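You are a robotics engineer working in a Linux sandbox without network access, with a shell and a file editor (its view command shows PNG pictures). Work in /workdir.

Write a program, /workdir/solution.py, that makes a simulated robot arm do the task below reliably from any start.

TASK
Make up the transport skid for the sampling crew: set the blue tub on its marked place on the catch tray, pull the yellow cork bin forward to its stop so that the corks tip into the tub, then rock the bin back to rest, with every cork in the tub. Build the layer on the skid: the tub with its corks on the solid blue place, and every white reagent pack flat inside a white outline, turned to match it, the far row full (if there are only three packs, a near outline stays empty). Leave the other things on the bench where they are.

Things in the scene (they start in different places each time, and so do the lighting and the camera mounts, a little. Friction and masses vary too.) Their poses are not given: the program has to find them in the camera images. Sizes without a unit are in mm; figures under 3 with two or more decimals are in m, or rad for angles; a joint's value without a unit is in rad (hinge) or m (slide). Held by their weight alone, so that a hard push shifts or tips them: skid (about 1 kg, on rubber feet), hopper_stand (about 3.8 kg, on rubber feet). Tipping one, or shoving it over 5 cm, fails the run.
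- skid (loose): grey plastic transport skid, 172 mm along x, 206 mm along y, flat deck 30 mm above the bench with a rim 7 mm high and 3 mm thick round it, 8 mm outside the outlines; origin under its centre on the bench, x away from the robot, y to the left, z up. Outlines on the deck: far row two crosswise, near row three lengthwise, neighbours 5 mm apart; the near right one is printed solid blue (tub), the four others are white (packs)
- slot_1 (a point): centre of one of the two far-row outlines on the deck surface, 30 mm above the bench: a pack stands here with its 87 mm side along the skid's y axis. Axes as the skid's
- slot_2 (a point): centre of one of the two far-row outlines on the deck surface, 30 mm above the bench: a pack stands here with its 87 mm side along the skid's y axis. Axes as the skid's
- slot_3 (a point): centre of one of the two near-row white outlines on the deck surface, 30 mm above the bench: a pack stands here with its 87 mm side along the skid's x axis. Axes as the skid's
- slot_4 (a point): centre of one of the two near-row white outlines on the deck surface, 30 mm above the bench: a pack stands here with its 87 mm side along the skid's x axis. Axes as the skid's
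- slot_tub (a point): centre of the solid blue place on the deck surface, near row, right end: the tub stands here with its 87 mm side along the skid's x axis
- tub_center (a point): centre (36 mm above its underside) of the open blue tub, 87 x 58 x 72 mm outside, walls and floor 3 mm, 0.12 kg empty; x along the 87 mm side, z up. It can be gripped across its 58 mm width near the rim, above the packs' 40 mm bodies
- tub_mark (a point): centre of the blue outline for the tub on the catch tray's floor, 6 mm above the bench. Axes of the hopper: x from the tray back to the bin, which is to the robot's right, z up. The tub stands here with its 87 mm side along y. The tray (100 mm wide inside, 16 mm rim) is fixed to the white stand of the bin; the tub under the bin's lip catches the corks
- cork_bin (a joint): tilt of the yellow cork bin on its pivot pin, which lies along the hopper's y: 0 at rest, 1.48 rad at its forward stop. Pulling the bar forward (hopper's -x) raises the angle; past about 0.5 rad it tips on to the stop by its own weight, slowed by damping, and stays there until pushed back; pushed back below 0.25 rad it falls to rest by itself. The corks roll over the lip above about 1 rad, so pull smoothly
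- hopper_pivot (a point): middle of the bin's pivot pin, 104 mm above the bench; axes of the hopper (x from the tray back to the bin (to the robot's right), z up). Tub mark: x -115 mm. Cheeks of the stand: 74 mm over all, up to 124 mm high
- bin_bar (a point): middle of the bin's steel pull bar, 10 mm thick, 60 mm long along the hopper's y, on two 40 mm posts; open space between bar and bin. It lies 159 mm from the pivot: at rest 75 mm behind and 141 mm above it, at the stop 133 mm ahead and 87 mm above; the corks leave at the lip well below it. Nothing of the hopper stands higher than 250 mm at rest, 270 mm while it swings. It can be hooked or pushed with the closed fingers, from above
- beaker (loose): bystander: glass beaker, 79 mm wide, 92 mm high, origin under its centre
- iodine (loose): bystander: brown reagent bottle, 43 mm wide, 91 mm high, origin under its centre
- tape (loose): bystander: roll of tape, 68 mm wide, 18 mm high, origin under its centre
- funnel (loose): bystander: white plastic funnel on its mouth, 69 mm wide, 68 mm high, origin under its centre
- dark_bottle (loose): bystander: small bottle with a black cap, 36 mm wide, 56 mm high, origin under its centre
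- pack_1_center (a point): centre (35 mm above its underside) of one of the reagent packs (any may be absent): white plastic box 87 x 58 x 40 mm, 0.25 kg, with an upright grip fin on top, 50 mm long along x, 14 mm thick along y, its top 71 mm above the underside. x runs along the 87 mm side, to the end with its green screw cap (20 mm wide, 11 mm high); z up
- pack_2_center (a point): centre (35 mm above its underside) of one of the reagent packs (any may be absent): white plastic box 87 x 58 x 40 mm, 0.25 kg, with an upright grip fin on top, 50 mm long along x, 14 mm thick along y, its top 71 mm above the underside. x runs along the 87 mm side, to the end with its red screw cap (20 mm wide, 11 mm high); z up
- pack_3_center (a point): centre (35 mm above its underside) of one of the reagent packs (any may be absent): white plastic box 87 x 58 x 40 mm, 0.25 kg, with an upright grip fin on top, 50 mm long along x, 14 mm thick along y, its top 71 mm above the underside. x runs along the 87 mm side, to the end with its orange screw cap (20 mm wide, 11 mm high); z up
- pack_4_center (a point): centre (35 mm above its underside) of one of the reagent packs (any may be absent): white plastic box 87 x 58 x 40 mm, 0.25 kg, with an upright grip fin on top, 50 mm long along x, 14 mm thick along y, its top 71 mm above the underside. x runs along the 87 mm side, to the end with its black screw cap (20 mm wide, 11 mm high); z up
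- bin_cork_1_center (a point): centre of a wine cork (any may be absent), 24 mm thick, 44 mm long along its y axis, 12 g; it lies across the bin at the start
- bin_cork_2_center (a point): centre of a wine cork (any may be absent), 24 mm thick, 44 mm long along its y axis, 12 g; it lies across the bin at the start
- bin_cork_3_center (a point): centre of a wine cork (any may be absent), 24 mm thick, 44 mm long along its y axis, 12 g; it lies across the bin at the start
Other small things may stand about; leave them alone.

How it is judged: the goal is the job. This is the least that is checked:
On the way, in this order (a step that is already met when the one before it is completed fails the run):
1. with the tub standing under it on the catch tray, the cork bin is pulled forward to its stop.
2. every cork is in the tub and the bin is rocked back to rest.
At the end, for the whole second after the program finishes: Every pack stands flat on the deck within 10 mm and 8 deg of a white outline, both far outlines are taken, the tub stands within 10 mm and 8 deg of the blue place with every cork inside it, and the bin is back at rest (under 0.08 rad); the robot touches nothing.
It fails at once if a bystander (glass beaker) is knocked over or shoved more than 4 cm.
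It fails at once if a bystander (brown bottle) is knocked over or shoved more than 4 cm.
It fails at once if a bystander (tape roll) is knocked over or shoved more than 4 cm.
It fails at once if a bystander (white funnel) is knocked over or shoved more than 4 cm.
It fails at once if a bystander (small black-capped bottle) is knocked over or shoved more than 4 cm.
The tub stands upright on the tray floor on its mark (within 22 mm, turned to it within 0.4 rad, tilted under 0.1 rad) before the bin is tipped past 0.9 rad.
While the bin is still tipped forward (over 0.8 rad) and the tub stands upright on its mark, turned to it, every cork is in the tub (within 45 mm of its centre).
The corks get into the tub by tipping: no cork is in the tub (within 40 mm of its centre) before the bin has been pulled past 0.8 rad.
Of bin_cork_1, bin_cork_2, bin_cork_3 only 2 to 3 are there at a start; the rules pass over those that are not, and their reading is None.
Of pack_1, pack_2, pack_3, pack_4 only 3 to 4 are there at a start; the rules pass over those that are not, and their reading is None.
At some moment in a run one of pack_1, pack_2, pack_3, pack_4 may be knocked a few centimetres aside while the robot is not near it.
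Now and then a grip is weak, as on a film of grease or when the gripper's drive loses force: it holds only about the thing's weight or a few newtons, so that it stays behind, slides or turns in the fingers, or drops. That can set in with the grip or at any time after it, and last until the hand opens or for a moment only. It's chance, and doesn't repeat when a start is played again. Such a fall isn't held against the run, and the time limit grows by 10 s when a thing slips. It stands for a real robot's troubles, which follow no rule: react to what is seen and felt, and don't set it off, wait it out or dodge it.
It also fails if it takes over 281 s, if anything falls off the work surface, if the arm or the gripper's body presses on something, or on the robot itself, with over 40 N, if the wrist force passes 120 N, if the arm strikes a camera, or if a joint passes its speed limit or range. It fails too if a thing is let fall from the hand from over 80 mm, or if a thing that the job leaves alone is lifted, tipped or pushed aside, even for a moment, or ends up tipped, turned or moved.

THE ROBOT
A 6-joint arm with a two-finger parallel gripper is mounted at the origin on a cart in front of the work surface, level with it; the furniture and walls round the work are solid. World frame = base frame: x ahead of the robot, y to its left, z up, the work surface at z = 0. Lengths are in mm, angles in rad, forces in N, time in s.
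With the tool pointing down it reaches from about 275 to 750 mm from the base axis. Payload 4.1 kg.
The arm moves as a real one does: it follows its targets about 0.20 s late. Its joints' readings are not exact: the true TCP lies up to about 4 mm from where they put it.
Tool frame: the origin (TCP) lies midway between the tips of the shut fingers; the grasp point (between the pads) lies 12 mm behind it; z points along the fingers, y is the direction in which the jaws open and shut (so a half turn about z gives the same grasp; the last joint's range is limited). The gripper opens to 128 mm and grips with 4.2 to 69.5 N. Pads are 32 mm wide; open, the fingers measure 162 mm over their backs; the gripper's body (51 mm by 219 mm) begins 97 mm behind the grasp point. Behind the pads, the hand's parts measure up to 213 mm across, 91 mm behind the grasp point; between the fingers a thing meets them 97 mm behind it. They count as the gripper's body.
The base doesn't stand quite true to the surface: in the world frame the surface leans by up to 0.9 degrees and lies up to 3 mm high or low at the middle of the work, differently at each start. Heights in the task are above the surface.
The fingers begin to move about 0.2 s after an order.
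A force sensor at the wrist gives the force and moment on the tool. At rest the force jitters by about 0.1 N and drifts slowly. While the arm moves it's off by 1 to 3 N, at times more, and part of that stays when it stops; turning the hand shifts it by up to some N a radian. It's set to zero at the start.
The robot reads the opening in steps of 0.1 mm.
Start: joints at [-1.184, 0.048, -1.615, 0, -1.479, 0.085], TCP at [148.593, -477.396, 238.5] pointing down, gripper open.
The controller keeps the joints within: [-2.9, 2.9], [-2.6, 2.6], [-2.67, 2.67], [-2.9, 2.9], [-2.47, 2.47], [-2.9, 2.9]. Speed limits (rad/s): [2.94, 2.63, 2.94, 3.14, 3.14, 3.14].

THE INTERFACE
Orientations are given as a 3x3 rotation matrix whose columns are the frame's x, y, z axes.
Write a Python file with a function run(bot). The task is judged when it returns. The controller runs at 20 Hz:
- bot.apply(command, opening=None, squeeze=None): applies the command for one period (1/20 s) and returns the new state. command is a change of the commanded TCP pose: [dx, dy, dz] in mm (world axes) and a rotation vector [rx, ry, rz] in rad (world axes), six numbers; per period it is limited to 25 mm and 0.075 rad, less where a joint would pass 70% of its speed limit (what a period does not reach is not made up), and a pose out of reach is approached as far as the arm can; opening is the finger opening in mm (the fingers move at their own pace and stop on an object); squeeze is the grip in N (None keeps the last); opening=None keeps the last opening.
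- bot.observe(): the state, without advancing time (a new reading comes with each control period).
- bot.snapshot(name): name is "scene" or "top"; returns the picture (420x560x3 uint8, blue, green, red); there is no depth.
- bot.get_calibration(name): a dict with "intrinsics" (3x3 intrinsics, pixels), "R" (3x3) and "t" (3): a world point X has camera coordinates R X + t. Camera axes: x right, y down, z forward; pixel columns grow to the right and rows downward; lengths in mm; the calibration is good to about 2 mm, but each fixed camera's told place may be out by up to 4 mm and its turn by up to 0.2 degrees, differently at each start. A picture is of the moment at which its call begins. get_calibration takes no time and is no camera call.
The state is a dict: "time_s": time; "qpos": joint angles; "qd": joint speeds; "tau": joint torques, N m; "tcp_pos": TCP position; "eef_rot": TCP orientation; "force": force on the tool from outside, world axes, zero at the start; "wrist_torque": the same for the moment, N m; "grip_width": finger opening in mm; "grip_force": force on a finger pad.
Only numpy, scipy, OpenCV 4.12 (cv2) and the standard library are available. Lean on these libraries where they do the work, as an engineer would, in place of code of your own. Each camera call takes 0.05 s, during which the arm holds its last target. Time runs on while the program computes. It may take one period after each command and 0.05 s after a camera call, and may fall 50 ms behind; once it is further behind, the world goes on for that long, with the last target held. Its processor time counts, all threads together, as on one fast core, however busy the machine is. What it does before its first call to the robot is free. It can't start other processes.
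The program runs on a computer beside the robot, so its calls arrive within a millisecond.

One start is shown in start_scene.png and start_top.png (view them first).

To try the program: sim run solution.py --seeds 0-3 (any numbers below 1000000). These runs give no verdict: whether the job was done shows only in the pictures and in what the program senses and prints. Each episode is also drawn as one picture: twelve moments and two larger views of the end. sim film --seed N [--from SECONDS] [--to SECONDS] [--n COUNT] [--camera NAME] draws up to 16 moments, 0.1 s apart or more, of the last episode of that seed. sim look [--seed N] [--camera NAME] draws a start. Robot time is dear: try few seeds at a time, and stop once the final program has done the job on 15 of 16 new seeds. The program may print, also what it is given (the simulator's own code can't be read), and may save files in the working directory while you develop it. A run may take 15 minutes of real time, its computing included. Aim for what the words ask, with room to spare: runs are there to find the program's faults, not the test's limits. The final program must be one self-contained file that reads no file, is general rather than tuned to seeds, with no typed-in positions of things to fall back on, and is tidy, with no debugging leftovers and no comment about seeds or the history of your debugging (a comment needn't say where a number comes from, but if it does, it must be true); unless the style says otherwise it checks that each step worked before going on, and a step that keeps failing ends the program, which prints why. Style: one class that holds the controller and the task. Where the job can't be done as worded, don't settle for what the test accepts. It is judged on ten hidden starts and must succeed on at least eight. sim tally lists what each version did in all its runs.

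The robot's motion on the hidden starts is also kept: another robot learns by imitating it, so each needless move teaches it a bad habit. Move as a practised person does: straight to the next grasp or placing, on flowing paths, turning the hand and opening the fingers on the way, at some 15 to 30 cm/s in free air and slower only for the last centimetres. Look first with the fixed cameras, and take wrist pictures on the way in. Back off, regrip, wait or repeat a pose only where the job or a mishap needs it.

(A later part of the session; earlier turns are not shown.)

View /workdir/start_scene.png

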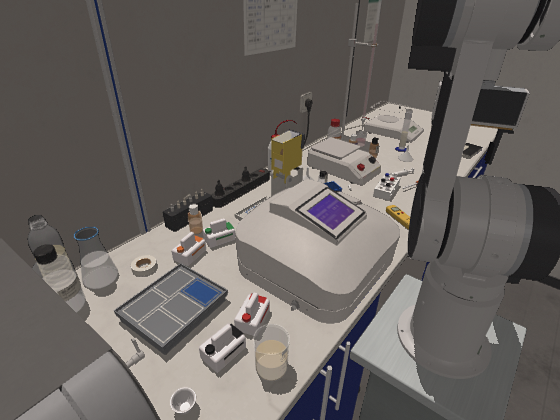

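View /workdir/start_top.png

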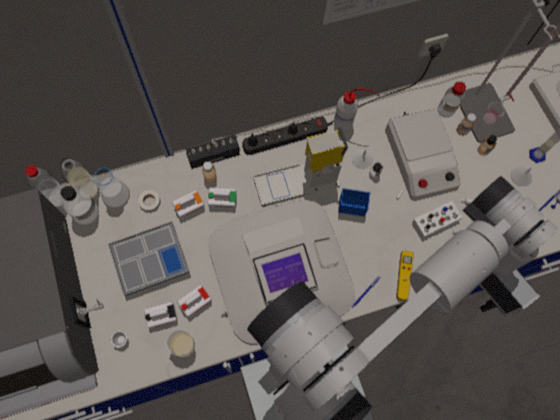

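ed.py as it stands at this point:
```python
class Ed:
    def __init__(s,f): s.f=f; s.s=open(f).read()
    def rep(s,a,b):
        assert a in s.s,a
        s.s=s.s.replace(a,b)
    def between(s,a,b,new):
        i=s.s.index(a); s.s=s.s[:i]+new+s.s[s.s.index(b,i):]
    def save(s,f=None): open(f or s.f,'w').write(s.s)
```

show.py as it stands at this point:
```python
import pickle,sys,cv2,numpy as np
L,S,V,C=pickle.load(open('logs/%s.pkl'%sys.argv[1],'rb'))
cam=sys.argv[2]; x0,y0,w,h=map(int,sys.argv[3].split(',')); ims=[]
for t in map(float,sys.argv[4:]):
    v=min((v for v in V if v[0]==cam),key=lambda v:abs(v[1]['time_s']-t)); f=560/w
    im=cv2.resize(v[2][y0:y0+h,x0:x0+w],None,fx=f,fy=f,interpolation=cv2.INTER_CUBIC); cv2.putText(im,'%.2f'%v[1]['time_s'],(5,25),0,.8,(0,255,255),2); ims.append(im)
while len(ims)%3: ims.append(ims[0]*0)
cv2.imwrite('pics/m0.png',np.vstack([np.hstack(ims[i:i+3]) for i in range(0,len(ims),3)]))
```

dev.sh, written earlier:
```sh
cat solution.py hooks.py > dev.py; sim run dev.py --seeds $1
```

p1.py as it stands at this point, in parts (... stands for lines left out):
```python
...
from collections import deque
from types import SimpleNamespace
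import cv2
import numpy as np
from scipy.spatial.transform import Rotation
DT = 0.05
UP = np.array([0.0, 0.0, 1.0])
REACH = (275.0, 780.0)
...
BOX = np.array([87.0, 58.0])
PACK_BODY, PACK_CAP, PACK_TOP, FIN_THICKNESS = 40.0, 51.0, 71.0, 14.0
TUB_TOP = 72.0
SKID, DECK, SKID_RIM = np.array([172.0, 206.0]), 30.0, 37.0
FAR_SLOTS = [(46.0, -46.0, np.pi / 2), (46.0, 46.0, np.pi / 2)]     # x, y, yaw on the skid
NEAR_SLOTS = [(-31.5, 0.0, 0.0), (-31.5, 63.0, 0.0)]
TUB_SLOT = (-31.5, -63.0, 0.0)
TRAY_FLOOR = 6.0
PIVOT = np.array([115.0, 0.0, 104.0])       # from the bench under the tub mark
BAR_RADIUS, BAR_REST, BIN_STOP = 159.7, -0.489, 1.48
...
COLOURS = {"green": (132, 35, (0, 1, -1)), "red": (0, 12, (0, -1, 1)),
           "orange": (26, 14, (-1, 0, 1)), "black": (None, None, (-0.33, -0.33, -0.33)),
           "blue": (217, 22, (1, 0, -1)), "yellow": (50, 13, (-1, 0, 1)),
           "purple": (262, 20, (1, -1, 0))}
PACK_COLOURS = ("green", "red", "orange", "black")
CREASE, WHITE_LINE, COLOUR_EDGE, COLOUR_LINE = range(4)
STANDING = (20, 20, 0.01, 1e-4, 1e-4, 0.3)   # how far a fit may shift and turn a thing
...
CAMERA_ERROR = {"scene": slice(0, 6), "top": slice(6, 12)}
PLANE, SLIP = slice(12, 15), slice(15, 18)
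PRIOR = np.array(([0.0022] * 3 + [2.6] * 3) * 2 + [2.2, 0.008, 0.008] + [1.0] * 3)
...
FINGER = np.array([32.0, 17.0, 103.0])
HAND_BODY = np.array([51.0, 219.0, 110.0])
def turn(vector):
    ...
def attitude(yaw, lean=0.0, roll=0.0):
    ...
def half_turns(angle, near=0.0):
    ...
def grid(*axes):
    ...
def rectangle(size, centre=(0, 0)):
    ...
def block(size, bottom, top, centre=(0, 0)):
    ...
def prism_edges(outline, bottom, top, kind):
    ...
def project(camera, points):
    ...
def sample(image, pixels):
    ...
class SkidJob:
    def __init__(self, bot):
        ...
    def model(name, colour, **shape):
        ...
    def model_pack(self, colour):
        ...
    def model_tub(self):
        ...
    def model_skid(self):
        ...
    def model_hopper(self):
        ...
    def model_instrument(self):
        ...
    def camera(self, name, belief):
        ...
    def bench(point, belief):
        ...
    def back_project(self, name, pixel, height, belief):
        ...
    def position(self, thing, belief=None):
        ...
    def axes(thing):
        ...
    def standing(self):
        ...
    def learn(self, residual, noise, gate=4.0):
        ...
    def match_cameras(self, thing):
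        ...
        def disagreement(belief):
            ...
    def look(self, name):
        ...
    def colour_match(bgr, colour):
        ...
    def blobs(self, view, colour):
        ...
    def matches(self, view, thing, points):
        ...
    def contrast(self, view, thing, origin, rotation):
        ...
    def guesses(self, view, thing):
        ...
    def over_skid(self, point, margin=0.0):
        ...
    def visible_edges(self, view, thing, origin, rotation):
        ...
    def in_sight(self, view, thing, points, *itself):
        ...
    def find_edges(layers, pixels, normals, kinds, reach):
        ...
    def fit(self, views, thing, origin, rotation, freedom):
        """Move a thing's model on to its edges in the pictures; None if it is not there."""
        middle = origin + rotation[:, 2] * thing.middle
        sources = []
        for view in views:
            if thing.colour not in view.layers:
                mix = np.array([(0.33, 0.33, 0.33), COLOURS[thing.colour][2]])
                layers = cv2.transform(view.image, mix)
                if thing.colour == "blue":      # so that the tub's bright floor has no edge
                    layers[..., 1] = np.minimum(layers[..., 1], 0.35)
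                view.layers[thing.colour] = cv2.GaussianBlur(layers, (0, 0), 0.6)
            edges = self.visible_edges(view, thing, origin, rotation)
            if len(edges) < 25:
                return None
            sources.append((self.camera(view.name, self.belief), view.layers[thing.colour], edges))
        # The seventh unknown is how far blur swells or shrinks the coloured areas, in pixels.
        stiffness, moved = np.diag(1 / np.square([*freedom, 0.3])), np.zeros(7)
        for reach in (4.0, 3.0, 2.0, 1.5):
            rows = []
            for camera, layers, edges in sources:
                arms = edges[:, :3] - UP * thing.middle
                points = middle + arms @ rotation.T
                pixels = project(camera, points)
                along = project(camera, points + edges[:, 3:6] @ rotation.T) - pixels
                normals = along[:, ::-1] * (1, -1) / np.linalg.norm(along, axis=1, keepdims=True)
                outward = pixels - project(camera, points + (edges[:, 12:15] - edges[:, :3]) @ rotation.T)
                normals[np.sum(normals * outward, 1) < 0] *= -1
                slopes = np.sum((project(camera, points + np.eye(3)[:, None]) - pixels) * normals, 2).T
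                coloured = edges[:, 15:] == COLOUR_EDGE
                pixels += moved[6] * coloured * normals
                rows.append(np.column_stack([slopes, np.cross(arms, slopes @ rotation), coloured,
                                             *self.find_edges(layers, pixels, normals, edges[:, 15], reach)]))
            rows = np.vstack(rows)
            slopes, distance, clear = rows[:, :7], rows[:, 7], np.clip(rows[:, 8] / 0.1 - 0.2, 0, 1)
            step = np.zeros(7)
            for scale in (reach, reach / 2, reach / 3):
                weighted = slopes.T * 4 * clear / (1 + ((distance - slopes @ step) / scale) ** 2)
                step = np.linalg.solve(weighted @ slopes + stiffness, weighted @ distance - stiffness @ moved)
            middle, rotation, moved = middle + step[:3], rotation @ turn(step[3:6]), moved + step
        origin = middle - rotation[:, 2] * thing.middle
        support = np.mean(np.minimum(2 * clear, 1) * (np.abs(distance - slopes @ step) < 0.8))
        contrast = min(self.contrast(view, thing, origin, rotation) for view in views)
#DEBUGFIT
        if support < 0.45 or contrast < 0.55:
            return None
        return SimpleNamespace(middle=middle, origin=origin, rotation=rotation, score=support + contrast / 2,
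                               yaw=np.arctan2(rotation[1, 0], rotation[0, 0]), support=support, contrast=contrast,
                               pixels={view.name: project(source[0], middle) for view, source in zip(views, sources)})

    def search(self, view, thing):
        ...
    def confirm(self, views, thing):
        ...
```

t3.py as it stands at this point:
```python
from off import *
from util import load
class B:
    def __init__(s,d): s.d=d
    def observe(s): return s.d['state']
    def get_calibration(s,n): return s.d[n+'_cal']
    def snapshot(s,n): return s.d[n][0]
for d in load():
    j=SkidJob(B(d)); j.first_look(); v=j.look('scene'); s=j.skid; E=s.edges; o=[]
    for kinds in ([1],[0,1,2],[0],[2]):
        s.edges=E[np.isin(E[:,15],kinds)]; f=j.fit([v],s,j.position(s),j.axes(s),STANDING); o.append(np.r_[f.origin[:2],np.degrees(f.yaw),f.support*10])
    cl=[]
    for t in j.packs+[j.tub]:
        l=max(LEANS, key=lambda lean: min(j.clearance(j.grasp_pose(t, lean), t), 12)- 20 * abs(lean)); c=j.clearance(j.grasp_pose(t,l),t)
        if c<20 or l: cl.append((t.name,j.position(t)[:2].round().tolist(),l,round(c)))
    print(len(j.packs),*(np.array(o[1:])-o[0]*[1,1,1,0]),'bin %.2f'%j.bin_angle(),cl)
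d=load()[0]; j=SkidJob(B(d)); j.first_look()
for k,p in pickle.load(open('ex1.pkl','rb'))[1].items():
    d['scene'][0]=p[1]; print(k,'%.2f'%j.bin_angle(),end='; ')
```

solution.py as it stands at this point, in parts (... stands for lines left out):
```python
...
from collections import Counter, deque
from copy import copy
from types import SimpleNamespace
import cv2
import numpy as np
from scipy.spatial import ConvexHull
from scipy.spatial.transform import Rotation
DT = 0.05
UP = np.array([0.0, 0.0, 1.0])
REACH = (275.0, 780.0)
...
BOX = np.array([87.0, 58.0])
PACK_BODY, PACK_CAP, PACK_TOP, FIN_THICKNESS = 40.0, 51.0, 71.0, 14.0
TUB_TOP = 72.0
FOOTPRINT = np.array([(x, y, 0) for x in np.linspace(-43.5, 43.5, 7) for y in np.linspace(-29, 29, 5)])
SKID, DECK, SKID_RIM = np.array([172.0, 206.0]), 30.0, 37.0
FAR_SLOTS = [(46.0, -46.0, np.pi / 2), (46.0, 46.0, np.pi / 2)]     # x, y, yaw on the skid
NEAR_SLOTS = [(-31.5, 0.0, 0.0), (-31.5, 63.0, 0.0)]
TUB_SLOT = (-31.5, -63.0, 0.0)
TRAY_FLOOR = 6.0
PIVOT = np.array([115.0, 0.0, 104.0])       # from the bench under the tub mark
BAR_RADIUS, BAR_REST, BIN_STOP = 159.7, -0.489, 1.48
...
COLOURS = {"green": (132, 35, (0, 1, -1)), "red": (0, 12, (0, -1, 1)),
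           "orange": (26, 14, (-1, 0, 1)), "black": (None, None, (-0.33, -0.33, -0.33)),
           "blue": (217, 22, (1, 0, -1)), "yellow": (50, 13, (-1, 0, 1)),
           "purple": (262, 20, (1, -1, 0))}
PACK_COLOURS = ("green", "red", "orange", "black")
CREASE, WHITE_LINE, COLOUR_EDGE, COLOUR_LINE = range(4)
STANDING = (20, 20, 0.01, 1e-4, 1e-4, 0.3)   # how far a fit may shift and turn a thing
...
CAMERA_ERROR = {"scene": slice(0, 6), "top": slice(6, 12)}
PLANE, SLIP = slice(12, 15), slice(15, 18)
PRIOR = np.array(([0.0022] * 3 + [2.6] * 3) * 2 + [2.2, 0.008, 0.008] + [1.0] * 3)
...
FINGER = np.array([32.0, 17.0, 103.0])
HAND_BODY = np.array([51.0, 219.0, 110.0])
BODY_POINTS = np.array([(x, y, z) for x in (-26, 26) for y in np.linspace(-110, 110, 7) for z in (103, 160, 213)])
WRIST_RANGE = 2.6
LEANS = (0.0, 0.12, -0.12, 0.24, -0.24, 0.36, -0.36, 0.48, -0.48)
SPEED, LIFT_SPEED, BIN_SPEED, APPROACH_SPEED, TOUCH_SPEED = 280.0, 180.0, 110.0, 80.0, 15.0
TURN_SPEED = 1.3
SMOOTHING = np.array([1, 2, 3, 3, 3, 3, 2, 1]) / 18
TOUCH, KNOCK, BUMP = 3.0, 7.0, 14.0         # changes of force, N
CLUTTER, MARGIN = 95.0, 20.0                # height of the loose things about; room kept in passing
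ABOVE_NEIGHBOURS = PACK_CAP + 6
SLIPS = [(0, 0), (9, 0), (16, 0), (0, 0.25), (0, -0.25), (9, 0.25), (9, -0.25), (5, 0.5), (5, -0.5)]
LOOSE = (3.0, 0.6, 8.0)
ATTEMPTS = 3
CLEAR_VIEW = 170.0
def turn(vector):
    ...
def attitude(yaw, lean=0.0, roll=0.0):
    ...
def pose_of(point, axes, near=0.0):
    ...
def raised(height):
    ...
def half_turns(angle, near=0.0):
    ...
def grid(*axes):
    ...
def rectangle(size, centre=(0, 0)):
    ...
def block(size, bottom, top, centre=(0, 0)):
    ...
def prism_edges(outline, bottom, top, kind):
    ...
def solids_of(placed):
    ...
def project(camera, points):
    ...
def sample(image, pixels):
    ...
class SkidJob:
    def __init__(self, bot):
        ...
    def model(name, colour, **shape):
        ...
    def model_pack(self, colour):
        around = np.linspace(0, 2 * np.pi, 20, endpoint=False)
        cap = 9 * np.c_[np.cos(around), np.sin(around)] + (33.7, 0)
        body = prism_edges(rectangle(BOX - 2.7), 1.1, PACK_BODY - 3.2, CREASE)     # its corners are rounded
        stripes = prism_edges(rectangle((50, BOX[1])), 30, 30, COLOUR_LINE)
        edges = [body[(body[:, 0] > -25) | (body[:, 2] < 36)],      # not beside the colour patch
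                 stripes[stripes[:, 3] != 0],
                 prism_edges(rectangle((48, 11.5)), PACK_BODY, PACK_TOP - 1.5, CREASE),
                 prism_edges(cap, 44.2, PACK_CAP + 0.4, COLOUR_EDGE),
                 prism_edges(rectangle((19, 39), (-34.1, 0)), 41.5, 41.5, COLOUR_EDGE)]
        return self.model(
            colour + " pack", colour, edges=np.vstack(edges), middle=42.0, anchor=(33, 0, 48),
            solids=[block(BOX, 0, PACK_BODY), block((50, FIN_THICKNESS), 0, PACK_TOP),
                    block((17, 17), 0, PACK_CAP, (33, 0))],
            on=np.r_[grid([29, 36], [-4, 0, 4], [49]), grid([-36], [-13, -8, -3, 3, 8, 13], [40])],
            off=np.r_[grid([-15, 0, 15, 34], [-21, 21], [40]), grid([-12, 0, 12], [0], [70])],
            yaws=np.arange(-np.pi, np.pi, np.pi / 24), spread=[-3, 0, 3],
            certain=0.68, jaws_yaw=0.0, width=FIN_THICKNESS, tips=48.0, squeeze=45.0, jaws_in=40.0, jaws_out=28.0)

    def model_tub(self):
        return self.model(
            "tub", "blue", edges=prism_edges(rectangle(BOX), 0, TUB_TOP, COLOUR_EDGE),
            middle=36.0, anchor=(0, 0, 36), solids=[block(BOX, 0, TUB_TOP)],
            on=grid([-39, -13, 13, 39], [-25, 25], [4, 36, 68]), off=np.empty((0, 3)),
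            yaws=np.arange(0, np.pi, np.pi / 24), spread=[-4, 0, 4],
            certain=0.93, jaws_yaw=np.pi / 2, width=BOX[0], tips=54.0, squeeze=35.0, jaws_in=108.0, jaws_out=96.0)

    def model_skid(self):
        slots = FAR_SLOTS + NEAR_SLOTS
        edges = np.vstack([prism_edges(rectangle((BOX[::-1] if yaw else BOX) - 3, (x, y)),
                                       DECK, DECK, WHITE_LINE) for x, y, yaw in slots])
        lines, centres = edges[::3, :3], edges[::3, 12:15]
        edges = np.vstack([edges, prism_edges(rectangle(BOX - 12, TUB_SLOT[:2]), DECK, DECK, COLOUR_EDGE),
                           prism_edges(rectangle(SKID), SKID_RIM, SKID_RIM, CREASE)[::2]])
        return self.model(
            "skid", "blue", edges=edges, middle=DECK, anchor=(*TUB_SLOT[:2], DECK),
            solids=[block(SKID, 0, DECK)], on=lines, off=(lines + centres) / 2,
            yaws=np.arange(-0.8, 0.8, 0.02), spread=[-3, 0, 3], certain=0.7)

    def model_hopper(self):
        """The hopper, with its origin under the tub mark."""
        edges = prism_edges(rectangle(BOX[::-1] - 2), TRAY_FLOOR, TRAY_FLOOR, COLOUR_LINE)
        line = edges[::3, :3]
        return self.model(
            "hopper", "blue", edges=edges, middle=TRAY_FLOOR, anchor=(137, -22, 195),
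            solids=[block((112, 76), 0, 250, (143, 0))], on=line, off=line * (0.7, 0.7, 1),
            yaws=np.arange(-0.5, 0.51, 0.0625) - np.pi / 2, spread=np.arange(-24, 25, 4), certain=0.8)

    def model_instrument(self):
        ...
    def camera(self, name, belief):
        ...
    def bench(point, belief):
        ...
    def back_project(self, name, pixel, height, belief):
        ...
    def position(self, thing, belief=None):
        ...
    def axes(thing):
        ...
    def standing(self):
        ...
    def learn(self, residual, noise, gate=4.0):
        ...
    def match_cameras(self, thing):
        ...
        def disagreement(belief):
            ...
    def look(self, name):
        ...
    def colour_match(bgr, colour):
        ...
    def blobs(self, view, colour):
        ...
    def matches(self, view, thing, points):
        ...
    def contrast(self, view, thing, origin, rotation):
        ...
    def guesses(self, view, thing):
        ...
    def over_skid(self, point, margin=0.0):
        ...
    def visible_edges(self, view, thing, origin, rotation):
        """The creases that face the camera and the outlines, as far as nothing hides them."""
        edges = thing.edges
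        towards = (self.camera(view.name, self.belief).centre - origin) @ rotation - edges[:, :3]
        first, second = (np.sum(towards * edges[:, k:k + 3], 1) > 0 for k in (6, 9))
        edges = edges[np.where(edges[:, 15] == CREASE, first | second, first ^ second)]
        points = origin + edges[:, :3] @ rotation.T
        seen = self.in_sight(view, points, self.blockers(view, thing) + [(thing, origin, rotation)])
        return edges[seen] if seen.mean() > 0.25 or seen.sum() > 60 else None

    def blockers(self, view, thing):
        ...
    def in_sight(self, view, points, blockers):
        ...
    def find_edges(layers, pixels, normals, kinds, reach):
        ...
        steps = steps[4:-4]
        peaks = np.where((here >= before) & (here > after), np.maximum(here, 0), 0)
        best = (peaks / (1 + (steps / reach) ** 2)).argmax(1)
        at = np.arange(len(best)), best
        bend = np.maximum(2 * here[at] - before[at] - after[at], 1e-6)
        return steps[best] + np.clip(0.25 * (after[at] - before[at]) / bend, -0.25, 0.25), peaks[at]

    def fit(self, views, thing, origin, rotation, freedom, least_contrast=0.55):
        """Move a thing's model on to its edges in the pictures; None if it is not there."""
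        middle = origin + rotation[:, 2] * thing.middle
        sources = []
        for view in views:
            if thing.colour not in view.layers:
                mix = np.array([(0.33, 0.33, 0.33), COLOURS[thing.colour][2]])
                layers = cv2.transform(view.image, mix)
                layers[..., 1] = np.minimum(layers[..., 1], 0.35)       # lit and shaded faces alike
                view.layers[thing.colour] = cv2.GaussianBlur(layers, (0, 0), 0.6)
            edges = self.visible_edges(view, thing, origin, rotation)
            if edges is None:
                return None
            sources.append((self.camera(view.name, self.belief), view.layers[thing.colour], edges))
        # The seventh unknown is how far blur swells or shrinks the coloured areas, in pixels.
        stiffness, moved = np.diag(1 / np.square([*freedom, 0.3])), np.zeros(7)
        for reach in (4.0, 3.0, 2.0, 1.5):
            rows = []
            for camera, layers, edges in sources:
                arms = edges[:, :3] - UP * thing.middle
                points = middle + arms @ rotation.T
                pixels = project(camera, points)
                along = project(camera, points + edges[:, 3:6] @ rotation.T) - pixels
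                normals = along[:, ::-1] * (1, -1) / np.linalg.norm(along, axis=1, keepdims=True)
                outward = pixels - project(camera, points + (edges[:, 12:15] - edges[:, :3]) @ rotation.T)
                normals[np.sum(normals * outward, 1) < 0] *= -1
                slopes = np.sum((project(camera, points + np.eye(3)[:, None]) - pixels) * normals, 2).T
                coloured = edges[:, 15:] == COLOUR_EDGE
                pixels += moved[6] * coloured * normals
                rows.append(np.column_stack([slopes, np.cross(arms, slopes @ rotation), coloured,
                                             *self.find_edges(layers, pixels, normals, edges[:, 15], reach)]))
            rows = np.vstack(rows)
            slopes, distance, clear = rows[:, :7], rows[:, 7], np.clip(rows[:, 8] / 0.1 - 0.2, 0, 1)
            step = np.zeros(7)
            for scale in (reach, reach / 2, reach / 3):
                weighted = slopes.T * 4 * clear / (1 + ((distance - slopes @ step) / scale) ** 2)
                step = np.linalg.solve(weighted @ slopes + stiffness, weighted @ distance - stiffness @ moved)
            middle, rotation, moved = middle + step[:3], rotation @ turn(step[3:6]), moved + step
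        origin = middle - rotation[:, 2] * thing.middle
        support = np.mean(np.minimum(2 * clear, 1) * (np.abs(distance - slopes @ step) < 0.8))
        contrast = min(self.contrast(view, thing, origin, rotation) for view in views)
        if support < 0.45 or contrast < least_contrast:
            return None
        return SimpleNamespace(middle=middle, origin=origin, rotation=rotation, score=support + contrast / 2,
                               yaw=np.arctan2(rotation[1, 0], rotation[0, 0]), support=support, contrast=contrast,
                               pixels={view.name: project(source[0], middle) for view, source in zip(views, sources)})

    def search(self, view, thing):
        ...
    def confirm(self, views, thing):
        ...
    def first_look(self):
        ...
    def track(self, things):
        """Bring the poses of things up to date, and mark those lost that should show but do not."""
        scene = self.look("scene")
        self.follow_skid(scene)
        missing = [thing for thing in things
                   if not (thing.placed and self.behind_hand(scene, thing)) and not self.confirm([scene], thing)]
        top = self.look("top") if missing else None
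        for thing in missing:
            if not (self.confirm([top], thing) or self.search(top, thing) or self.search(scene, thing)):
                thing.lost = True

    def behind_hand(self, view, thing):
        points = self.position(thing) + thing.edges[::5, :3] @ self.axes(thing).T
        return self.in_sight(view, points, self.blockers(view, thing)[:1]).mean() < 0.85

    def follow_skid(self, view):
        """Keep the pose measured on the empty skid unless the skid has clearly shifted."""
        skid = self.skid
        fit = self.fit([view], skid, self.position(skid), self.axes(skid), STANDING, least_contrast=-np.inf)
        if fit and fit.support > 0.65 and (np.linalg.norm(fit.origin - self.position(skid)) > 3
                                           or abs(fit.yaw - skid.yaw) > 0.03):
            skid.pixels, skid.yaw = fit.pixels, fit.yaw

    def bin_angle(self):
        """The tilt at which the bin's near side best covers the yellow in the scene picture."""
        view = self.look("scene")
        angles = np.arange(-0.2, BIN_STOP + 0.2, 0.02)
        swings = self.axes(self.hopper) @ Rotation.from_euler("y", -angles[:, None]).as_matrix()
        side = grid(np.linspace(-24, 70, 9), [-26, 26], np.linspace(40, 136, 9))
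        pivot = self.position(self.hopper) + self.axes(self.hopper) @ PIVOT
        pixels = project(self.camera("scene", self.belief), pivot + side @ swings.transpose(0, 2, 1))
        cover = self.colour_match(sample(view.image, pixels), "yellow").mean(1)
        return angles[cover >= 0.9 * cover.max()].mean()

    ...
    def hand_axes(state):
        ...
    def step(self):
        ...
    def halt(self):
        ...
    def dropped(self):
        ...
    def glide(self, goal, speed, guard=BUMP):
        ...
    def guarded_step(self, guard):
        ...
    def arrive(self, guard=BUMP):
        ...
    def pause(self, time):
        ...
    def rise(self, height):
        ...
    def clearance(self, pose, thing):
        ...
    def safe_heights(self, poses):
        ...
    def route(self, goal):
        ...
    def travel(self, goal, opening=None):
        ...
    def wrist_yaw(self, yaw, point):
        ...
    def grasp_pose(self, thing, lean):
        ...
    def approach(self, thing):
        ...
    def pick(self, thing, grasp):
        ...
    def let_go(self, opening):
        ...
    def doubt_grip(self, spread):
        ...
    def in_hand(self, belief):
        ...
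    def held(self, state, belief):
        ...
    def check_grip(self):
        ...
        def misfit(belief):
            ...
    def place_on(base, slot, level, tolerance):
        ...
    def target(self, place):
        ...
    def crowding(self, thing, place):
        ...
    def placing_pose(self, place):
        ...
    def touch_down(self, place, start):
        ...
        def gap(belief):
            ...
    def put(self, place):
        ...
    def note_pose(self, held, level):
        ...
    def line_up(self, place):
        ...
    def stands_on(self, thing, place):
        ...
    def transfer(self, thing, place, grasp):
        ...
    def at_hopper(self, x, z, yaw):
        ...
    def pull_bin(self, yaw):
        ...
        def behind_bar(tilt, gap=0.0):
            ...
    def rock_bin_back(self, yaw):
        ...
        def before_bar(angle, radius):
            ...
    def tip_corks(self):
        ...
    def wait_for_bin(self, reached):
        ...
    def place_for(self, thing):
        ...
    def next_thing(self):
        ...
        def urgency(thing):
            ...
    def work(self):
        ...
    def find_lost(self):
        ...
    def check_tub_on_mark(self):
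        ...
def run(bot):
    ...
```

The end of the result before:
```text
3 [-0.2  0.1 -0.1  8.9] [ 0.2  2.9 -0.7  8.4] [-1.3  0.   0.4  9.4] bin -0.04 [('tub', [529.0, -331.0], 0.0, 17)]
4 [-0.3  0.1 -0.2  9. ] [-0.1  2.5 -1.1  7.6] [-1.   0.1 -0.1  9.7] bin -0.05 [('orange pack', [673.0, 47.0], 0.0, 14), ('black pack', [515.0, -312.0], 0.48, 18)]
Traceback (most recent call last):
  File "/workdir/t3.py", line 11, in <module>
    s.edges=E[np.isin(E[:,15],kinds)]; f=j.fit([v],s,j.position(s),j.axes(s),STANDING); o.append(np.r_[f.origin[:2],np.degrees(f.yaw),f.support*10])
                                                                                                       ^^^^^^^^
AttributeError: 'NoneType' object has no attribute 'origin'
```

```bash
cd /workdir; python3 - <<'E'
from ed import Ed
e=Ed('solution.py')
e.between("        edges = np.vstack([edges, prism_edges(rectangle(BOX - 12","        return self.model(","")
e.between("    def follow_skid(","    def bin_angle(","")
e.rep("        self.follow_skid(scene)\n",""); e.rep(", least_contrast=0.55",""); e.rep("contrast < least_contrast","contrast < 0.55"); e.rep(" or seen.sum() > 60","")
e.rep("block((112, 76), 0, 250, (143, 0))","block((108, 72), 0, 250, (142, 0))")
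e.save()
e=Ed('t3.py'); e.between("    for kinds","    cl=[]",""); e.rep("*(np.array(o[1:])-o[0]*[1,1,1,0]),",""); e.save()
E
python3 t3.py; rm logs/*.txt; cp logs/155240.pkl logs/old.pkl; time sh dev.sh 3-6
```

```text
3 bin -0.03 [('tub', [530.0, -332.0], 0.0, 16)]
4 bin -0.05 [('orange pack', [673.0, 47.0], 0.0, 14), ('black pack', [515.0, -312.0], 0.48, 21)]
3 bin -0.05 [('green pack', [520.0, -336.0], 0.48, 20), ('red pack', [657.0, 52.0], 0.0, 16), ('tub', [358.0, 236.0], 0.0, 13)]
4 bin -0.03 [('red pack', [656.0, 63.0], 0.0, 11), ('orange pack', [664.0, 163.0], 0.0, 11), ('tub', [525.0, -322.0], 0.0, 20)]
4 bin -0.05 [('orange pack', [530.0, -337.0], 0.0, 10), ('black pack', [658.0, 42.0], 0.0, 14)]
4 bin -0.08 [('red pack', [686.0, 166.0], 0.0, 20), ('orange pack', [670.0, 48.0], 0.0, 12), ('tub', [534.0, -334.0], 0.0, 18)]
3 bin -0.08 [('red pack', [675.0, 37.0], 0.0, 16)]
4 bin -0.01 [('orange pack', [521.0, -319.0], -0.48, 5), ('black pack', [657.0, 35.0], 0.0, 12)]
3 bin -0.02 [('green pack', [654.0, 43.0], 0.0, 13), ('tub', [363.0, 236.0], 0.0, 14)]
3 bin -0.02 [('green pack', [659.0, 170.0], 0.0, 14), ('orange pack', [651.0, 32.0], 0.0, 13)]
3 bin -0.02 []
bar -0.03; pull0.2 0.06; pull0.4 0.25; pull0.6 0.48; pull0.8 0.72; p1 1.38; p2 1.37; p3 1.37; open 1.41; shut 1.27; side 0.73; p4 1.07; p5 1.49; seed 3: ran (57.32 s, 0.62 s of it while the program computed)
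  peaks (forces smoothed over 0.04 s; joint_speed as a share of its limit): {'wrist_N': 28.69, 'joint_speed': 0.47}
  printed:
    LOST red pack 10.05
    log 144311 touches 6 packs 3
    40.17   on orange pack FAIL [-4.1 40.4] 12.5
    42.52   on orange pack FAIL [-5.2 40.8] 10.9
    green pack ok [-1.3 -0.5] 0.5 | red pack ok [-1.6 -0.8] -0.8 | orange pack ok [-1.3 0.1] -0.9 | tub ok [-0.1 -0.3] -1.1
seed 4: ran (61.9 s, 1.5 s of it while the program computed)
  peaks (forces smoothed over 0.04 s; joint_speed as a share of its limit): {'wrist_N': 26.43, 'joint_speed': 0.48}
  printed:
    the orange pack slipped from the fingers
    log 160782 touches 6 packs 4
    12.80 put FAIL
    32.95   on black pack FAIL [ 105.3 -750.9] 23.6
    red pack ok [ 0. -1.2] -0.3 | orange pack ok [ 1.3 -1.2] -0.2 | black pack ok [-0.8 0.1] -0.2 | green pack ok [ 1.3 -0.9] 0.0 | tub ok [ 0.3 -0.9] -0.7
seed 5: ran (46.07 s, 1.42 s of it while the program computed)
  peaks (forces smoothed over 0.04 s; joint_speed as a share of its limit): {'wrist_N': 64.22, 'joint_speed': 0.45}
  printed:
    missed the tub
    LOST tub 37.2417
    missed the tub
    LOST tub 38.6917
    missed the tub
    LOST tub 40.2
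    missed the tub
    LOST tub 41.6583
    missed the tub
    LOST tub 43.1583
    missed the tub
    LOST tub 44.6167
    stopped: Traceback (most recent call last):
      File "/workdir/dev.py", line 1000, in run
        try: j.work()
             ~~~~~~^^
      File "/workdir/dev.py", line 931, in work
        raise RuntimeError(f"cannot get the {thing.name} to its place")
    RuntimeError: cannot get the tub to its place
    
    log 148176 touches 5 packs 4
    37.24 pick tub FAIL [660.9 175.3  73.1] [21.8  0.   0. ] w 107.9 [ -2.3 -11.7  70.4] clear 54
    38.69 pick tub FAIL [660.5 175.3  73.3] [21.7  0.   0. ] w 107.9 [ -3.2 -14.6  64.6] clear 54
    40.20 pick tub FAIL [660.6 175.3  73.3] [21.8  0.   0. ] w 107.9 [ -2.7 -12.9  64.8] clear 54
    41.66 pick tub FAIL [660.4 175.3  73.2] [21.8  0.   0. ] w 107.9 [ -3.3 -15.   64.7] clear 54
    43.16 pick tub FAIL [660.7 175.2  73.3] [21.8  0.   0. ] w 107.9 [ -3.  -12.6  64.3] clear 54
    44.62 pick tub FAIL [660.4 175.3  73.2] [21.8  0.   0. ] w 107.9 [ -2.7 -15.   65.2] clear 54
    orange pack ok [ 3.6 -3.6] -0.7 | green pack ok [-0.1 -0.3] -1.1 | red pack ok [-1.1 -1.2] 0.6 | black pack ok [ 1. -1.9] -0.4
seed 6: ran (71.43 s, 0.58 s of it while the program computed)
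  peaks (forces smoothed over 0.04 s; joint_speed as a share of its limit): {'wrist_N': 47.65, 'joint_speed': 0.46}
  printed:
    the place for the black pack is blocked
    log 112930 touches 9 packs 4
    27.58   learn gap [70.4] REJECT slip [-0.2  0.1 -0.1] plane [ 0.1 -0.3  0.2]
    27.58  touch FAIL err [ 0.1  0.2 70.4]
    27.73 put FAIL
    31.73   on green pack FAIL [ 7.7 39.9] -0.5
    31.73   on black pack FAIL [-166.9 -145.9] -65.3
    33.28   on green pack FAIL [ 7.9 40.7] -0.1
    33.28   on black pack FAIL [-167.1 -145.5] -64.9
    37.53   on black pack FAIL [-167.1 -145.5] -64.9
    38.93   on black pack FAIL [-167.3 -145.6] -65.0
    orange pack ok [ 0.1 -1.8] -1.3 | red pack ok [ 1.3 -0.9] -0.5 | green pack ok [ 0.1 -0.7] 0.5 | black pack ok [-0.1 -0.8] -0.4 | tub ok [ 0.8 -1.7] -0.6
seed 3 drawn, picture: /workdir/pics/film_17_3.png
seed 4 drawn, picture: /workdir/pics/film_17_4.png
seed 5 drawn, picture: /workdir/pics/film_17_5.png
seed 6 drawn, picture: /workdir/pics/film_17_6.png
4 run

real	2m42.445s
user	0m0.038s
sys	0m0.013s
```

```bash
cd /workdir; wc -l solution.py; echo S5; grep -E "tub|learn" logs/148176.txt | head -24; echo S4; awk '$1>9&&$1<16 || $1>32&&$1<36' logs/160782.txt; echo S6; awk '$1>23&&$1<32' logs/112930.txt; echo S3;  awk '$1>9.5&&$1<12' logs/144311.txt; grep -h ' bin' logs/*.txt; python3 show.py 148176 scene 150,195,100,100 0 36 37.2; cp pics/m0.png pics/m1.png;  python3 show.py 112930 scene 105,215,170,170 24 26.5 29 31.7 38.9 71
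```

View /workdir/pics/m1.png

View /workdir/pics/m0.png

```text
963 solution.py
S5
0.88 tub [658.9 176.7   1.4] 111
8.72   learn misfit [-1.4 -0.2]  slip [ 0.4 -0.1 -0. ] plane [-1.3 -0.   0.4]
10.38   learn gap [3.6]  slip [ 0.9 -0.  -0.1] plane [-1.3  0.1  0.7]
11.47   learn gap [0.1]  slip [ 0.9 -0.  -0.1] plane [-1.3  0.1  0.7]
17.84   learn misfit [ 0.3 -0.9]  slip [ 0.7  0.  -0.2] plane [-1.2  0.2  0.7]
19.44   learn gap [0.5]  slip [ 0.7  0.  -0.3] plane [-1.1  0.3  0.7]
24.79   learn misfit [-0.2  0.2]  slip [-0.1  0.1  0.1] plane [-1.1  0.2  0.7]
26.39   learn gap [0.9]  slip [-0.2  0.1 -0.3] plane [-1.   0.3  0.7]
32.19   learn misfit [0.6 0.4]  slip [-0.4 -0.1  0.2] plane [-1.   0.3  0.7]
33.74   learn gap [1.6]  slip [-0.6  0.  -0.3] plane [-1.1  0.2  0.8]
36.54    fit ['scene'] tub [659.4 176.7   1.7] yaw 111.8 tilt 0.0 sup 0.98 con 1.00
37.24 pick tub FAIL [660.9 175.3  73.1] [21.8  0.   0. ] w 107.9 [ -2.3 -11.7  70.4] clear 54
37.94    fit ['scene'] tub [659.1 176.8   1.8] yaw 111.7 tilt 0.0 sup 0.98 con 0.94
38.69 pick tub FAIL [660.5 175.3  73.3] [21.7  0.   0. ] w 107.9 [ -3.2 -14.6  64.6] clear 54
39.45    fit ['scene'] tub [659.1 176.8   1.8] yaw 111.8 tilt 0.0 sup 0.98 con 0.94
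40.20 pick tub FAIL [660.6 175.3  73.3] [21.8  0.   0. ] w 107.9 [ -2.7 -12.9  64.8] clear 54
40.91    fit ['scene'] tub [659.1 176.7   1.8] yaw 111.8 tilt 0.0 sup 0.99 con 0.94
41.66 pick tub FAIL [660.4 175.3  73.2] [21.8  0.   0. ] w 107.9 [ -3.3 -15.   64.7] clear 54
42.36    fit ['scene'] tub [659.1 176.8   1.8] yaw 111.8 tilt 0.0 sup 0.98 con 0.94
43.16 pick tub FAIL [660.7 175.2  73.3] [21.8  0.   0. ] w 107.9 [ -3.  -12.6  64.3] clear 54
43.87    fit ['scene'] tub [659.1 176.8   1.8] yaw 111.8 tilt 0.0 sup 0.98 con 0.94
44.62 pick tub FAIL [660.4 175.3  73.2] [21.8  0.   0. ] w 107.9 [ -2.7 -15.   65.2] clear 54
S4
9.49   halt [601.8 272.8  76.5] [-1.9  0.3 16.4]
9.49   learn gap [-0.]  slip [ 0.8 -0.   0.2] plane [-0.6 -0.3 -0.5]
9.49  touch True err [ 0.  -0.1 -0. ]
9.64 put True
9.69    fit ['scene'] green pack [368.6 231.6  -1.7] yaw 74.1 tilt 0.0 sup 0.74 con 0.92
9.69    fit ['scene'] orange pack None
9.69    fit ['scene'] black pack [367.8 347.7  -2.6] yaw 105.7 tilt 0.0 sup 0.78 con 0.81
9.74    fit ['top'] orange pack [668.4 159.4  -2.5] yaw 99.5 tilt 0.0 sup 0.78 con 1.00
9.74   on red pack ok [ 0.  -0.1] 0.0
10.80    fit ['scene'] green pack [368.6 231.5  -1.7] yaw 73.5 tilt 0.0 sup 0.85 con 0.92
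10.80    fit ['scene'] red pack [600.4 269.1  26.9] yaw 80.4 tilt 0.0 sup 0.83 con 0.97
10.80    fit ['scene'] orange pack [667.8 161.1  -2.5] yaw 99.4 tilt 0.0 sup 0.86 con 0.87
10.80    fit ['scene'] black pack [367.8 347.7  -2.6] yaw 105.7 tilt 0.0 sup 0.78 con 0.81
10.80   on red pack ok [-0.9 -0.8] -1.0
12.15 pick orange pack True [668.2 161.5  46.1] [-80.6   0.    0. ] w 13.9 [0.5 2.  1.9] clear 12
12.80 put FAIL
13.00    fit ['scene'] orange pack [664.4 160.3  -2.5] yaw 99.4 tilt 0.0 sup 0.85 con 0.83
13.00   on red pack ok [-0.9 -0.8] -1.0
13.05    fit ['scene'] green pack [368.5 231.4  -1.7] yaw 73.8 tilt 0.0 sup 0.81 con 0.95
13.05    fit ['scene'] red pack [600.6 269.   27. ] yaw 80.8 tilt 0.0 sup 0.83 con 0.97
13.10    fit ['scene'] orange pack [664.4 160.3  -2.5] yaw 99.4 tilt 0.0 sup 0.84 con 0.83
13.10    fit ['scene'] black pack [367.8 347.7  -2.6] yaw 105.7 tilt 0.0 sup 0.78 con 0.81
13.10   on red pack ok [-0.7 -0.9] -0.7
13.56    fit ['scene'] green pack [368.5 231.5  -1.7] yaw 73.8 tilt 0.0 sup 0.82 con 0.95
13.56    fit ['scene'] red pack [600.6 269.   27. ] yaw 80.7 tilt 0.0 sup 0.82 con 0.98
13.56    fit ['scene'] orange pack [664.5 160.4  -2.5] yaw 99.4 tilt 0.0 sup 0.85 con 0.83
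13.56    fit ['scene'] black pack [367.8 347.7  -2.6] yaw 105.7 tilt 0.0 sup 0.77 con 0.81
13.56   on red pack ok [-0.7 -0.9] -0.7
14.91 pick orange pack True [665.1 160.3  46.2] [-80.6   0.    0. ] w 13.9 [1.8 0.7 2.1] clear 10
32.59   halt [541.4 390.2  76.7] [-0.7 -2.3 13.8]
32.59   learn gap [1.6]  slip [ 0.7  0.2 -0.3] plane [-0.6 -0.3 -0.3]
32.59  touch True err [ 1.  -0.5  0.4]
32.74 put True
32.79    fit ['scene'] black pack None
32.84    fit ['top'] black pack None
32.90    fit ['top'] black pack None
32.90    fit ['top'] black pack None
32.90    fit ['top'] black pack None
32.90    fit ['top'] black pack None
32.95    fit ['scene'] black pack None
32.95    fit ['scene'] black pack None
32.95    fit ['scene'] black pack None
32.95    fit ['scene'] black pack [ 636.8 -421.9    0.9] yaw -165.0 tilt 0.0 sup 0.60 con 0.85
32.95   on green pack ok [ 1.  -0.5] 0.0
32.95   on red pack ok [-0.6 -1.2] -0.2
32.95   on orange pack ok [ 0.8 -1. ] -0.2
32.95   on black pack FAIL [ 105.3 -750.9] 23.6
S6
23.63    fit ['scene'] green pack [523.1 319.5  31.2] yaw 178.0 tilt 0.0 sup 0.82 con 0.75
23.63    fit ['scene'] red pack [603.6 362.5  30.8] yaw 86.8 tilt 0.0 sup 0.71 con 1.00
23.63    fit ['scene'] black pack None
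23.68    fit ['top'] black pack None
23.83    fit ['top'] black pack None
23.83    fit ['top'] black pack None
23.83    fit ['top'] black pack None
23.83    fit ['top'] black pack None
23.93    fit ['scene'] black pack None
23.93    fit ['scene'] black pack None
23.93    fit ['scene'] black pack None
23.93    fit ['scene'] black pack None
23.93   on green pack ok [-0.2 -1.2] 0.5
23.93   on red pack ok [ 0.9 -0.9] -0.7
23.93   on orange pack ok [ 1.  -1.6] 0.3
25.23 pick black pack True [360.  238.1  51.4] [-67.7   0.    0. ] w 13.9 [-1.   0.5  8.2] clear 34
27.28    fit ['scene'] black pack [521.4 379.6 115.2] yaw 174.6 tilt 0.3 sup 0.76 con 0.76
27.28   learn misfit [-0.1 -0.3]  slip [-0.2  0.1 -0.1] plane [ 0.1 -0.3  0.2]
27.58   halt [526.7 383.7 151.4] [-6.8  1.7 32.1]
27.58   learn gap [70.4] REJECT slip [-0.2  0.1 -0.1] plane [ 0.1 -0.3  0.2]
27.58  touch FAIL err [ 0.1  0.2 70.4]
27.73   halt [526.4 383.5 151.9] [-3.3 -4.  20.5]
27.73 put FAIL
29.33    fit ['scene'] black pack [360.6 237.7 105.3] yaw 112.8 tilt 0.2 sup 0.84 con 0.70
29.33   learn misfit [-0.4  0.3]  slip [ 0.6 -0.  -0.1] plane [ 0.3 -0.3  0.2]
31.48   halt [359.5 238.   51.1] [-11.1  -0.1  31.5]
31.48   learn gap [-0.4]  slip [ 0.3 -0.1  0.3] plane [ 0.3 -0.3  0.2]
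31.48  touch True err [-0.4 -0.3 -0. ]
31.63 put True
31.68    fit ['scene'] green pack None
31.68    fit ['scene'] red pack [604.4 362.6  31.1] yaw 86.5 tilt 0.0 sup 0.65 con 1.00
31.68    fit ['scene'] orange pack [600.  269.5  30.8] yaw 87.5 tilt 0.0 sup 0.77 con 1.00
31.73    fit ['top'] green pack None
31.73    fit ['top'] green pack [531.3 360.6  31.7] yaw 177.0 tilt 0.0 sup 0.67 con 0.95
31.73    fit ['top'] green pack None
31.73   on green pack FAIL [ 7.7 39.9] -0.5
31.73   on red pack ok [ 1.3 -0.7] -1.1
31.73   on orange pack ok [ 0.9 -2. ] -0.1
31.73   on black pack FAIL [-166.9 -145.9] -65.3
S3
9.90   halt [590.6 273.3  86.3] [-1.3 -2.1  5.3]
9.90   learn gap [0.4]  slip [ 0.2 -0.1 -0.1] plane [-1.1  0.6  0.3]
9.90  touch True err [ 0.3 -0.3  0. ]
10.05 put True
10.10    fit ['scene'] red pack None
10.10    fit ['scene'] orange pack [366.4 347.5  -0.8] yaw 104.1 tilt 0.0 sup 0.86 con 0.83
10.15    fit ['top'] red pack None
10.15    fit ['top'] red pack None
10.15    fit ['top'] red pack None
10.15    fit ['top'] red pack None
10.15    fit ['scene'] red pack None
10.15    fit ['scene'] red pack None
10.15    fit ['scene'] red pack None
10.15   on green pack ok [ 0.3 -0.3] 0.0
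11.57    fit ['scene'] green pack [588.7 271.5  31. ] yaw 90.7 tilt 0.0 sup 0.82 con 1.00
11.57    fit ['scene'] red pack [659.9  51.1   0.4] yaw 114.9 tilt 0.0 sup 0.58 con 0.75
11.57    fit ['scene'] orange pack [366.4 347.5  -0.8] yaw 104.1 tilt 0.0 sup 0.87 con 0.83
11.57   on green pack ok [-1.5 -0.9] -0.9
58.38   bin 1.32
58.58   bin 1.35
62.48   bin -0.05
35.97   bin 1.29
36.17   bin 1.39
40.07   bin -0.07
48.80   bin 1.34
52.70   bin -0.01
```

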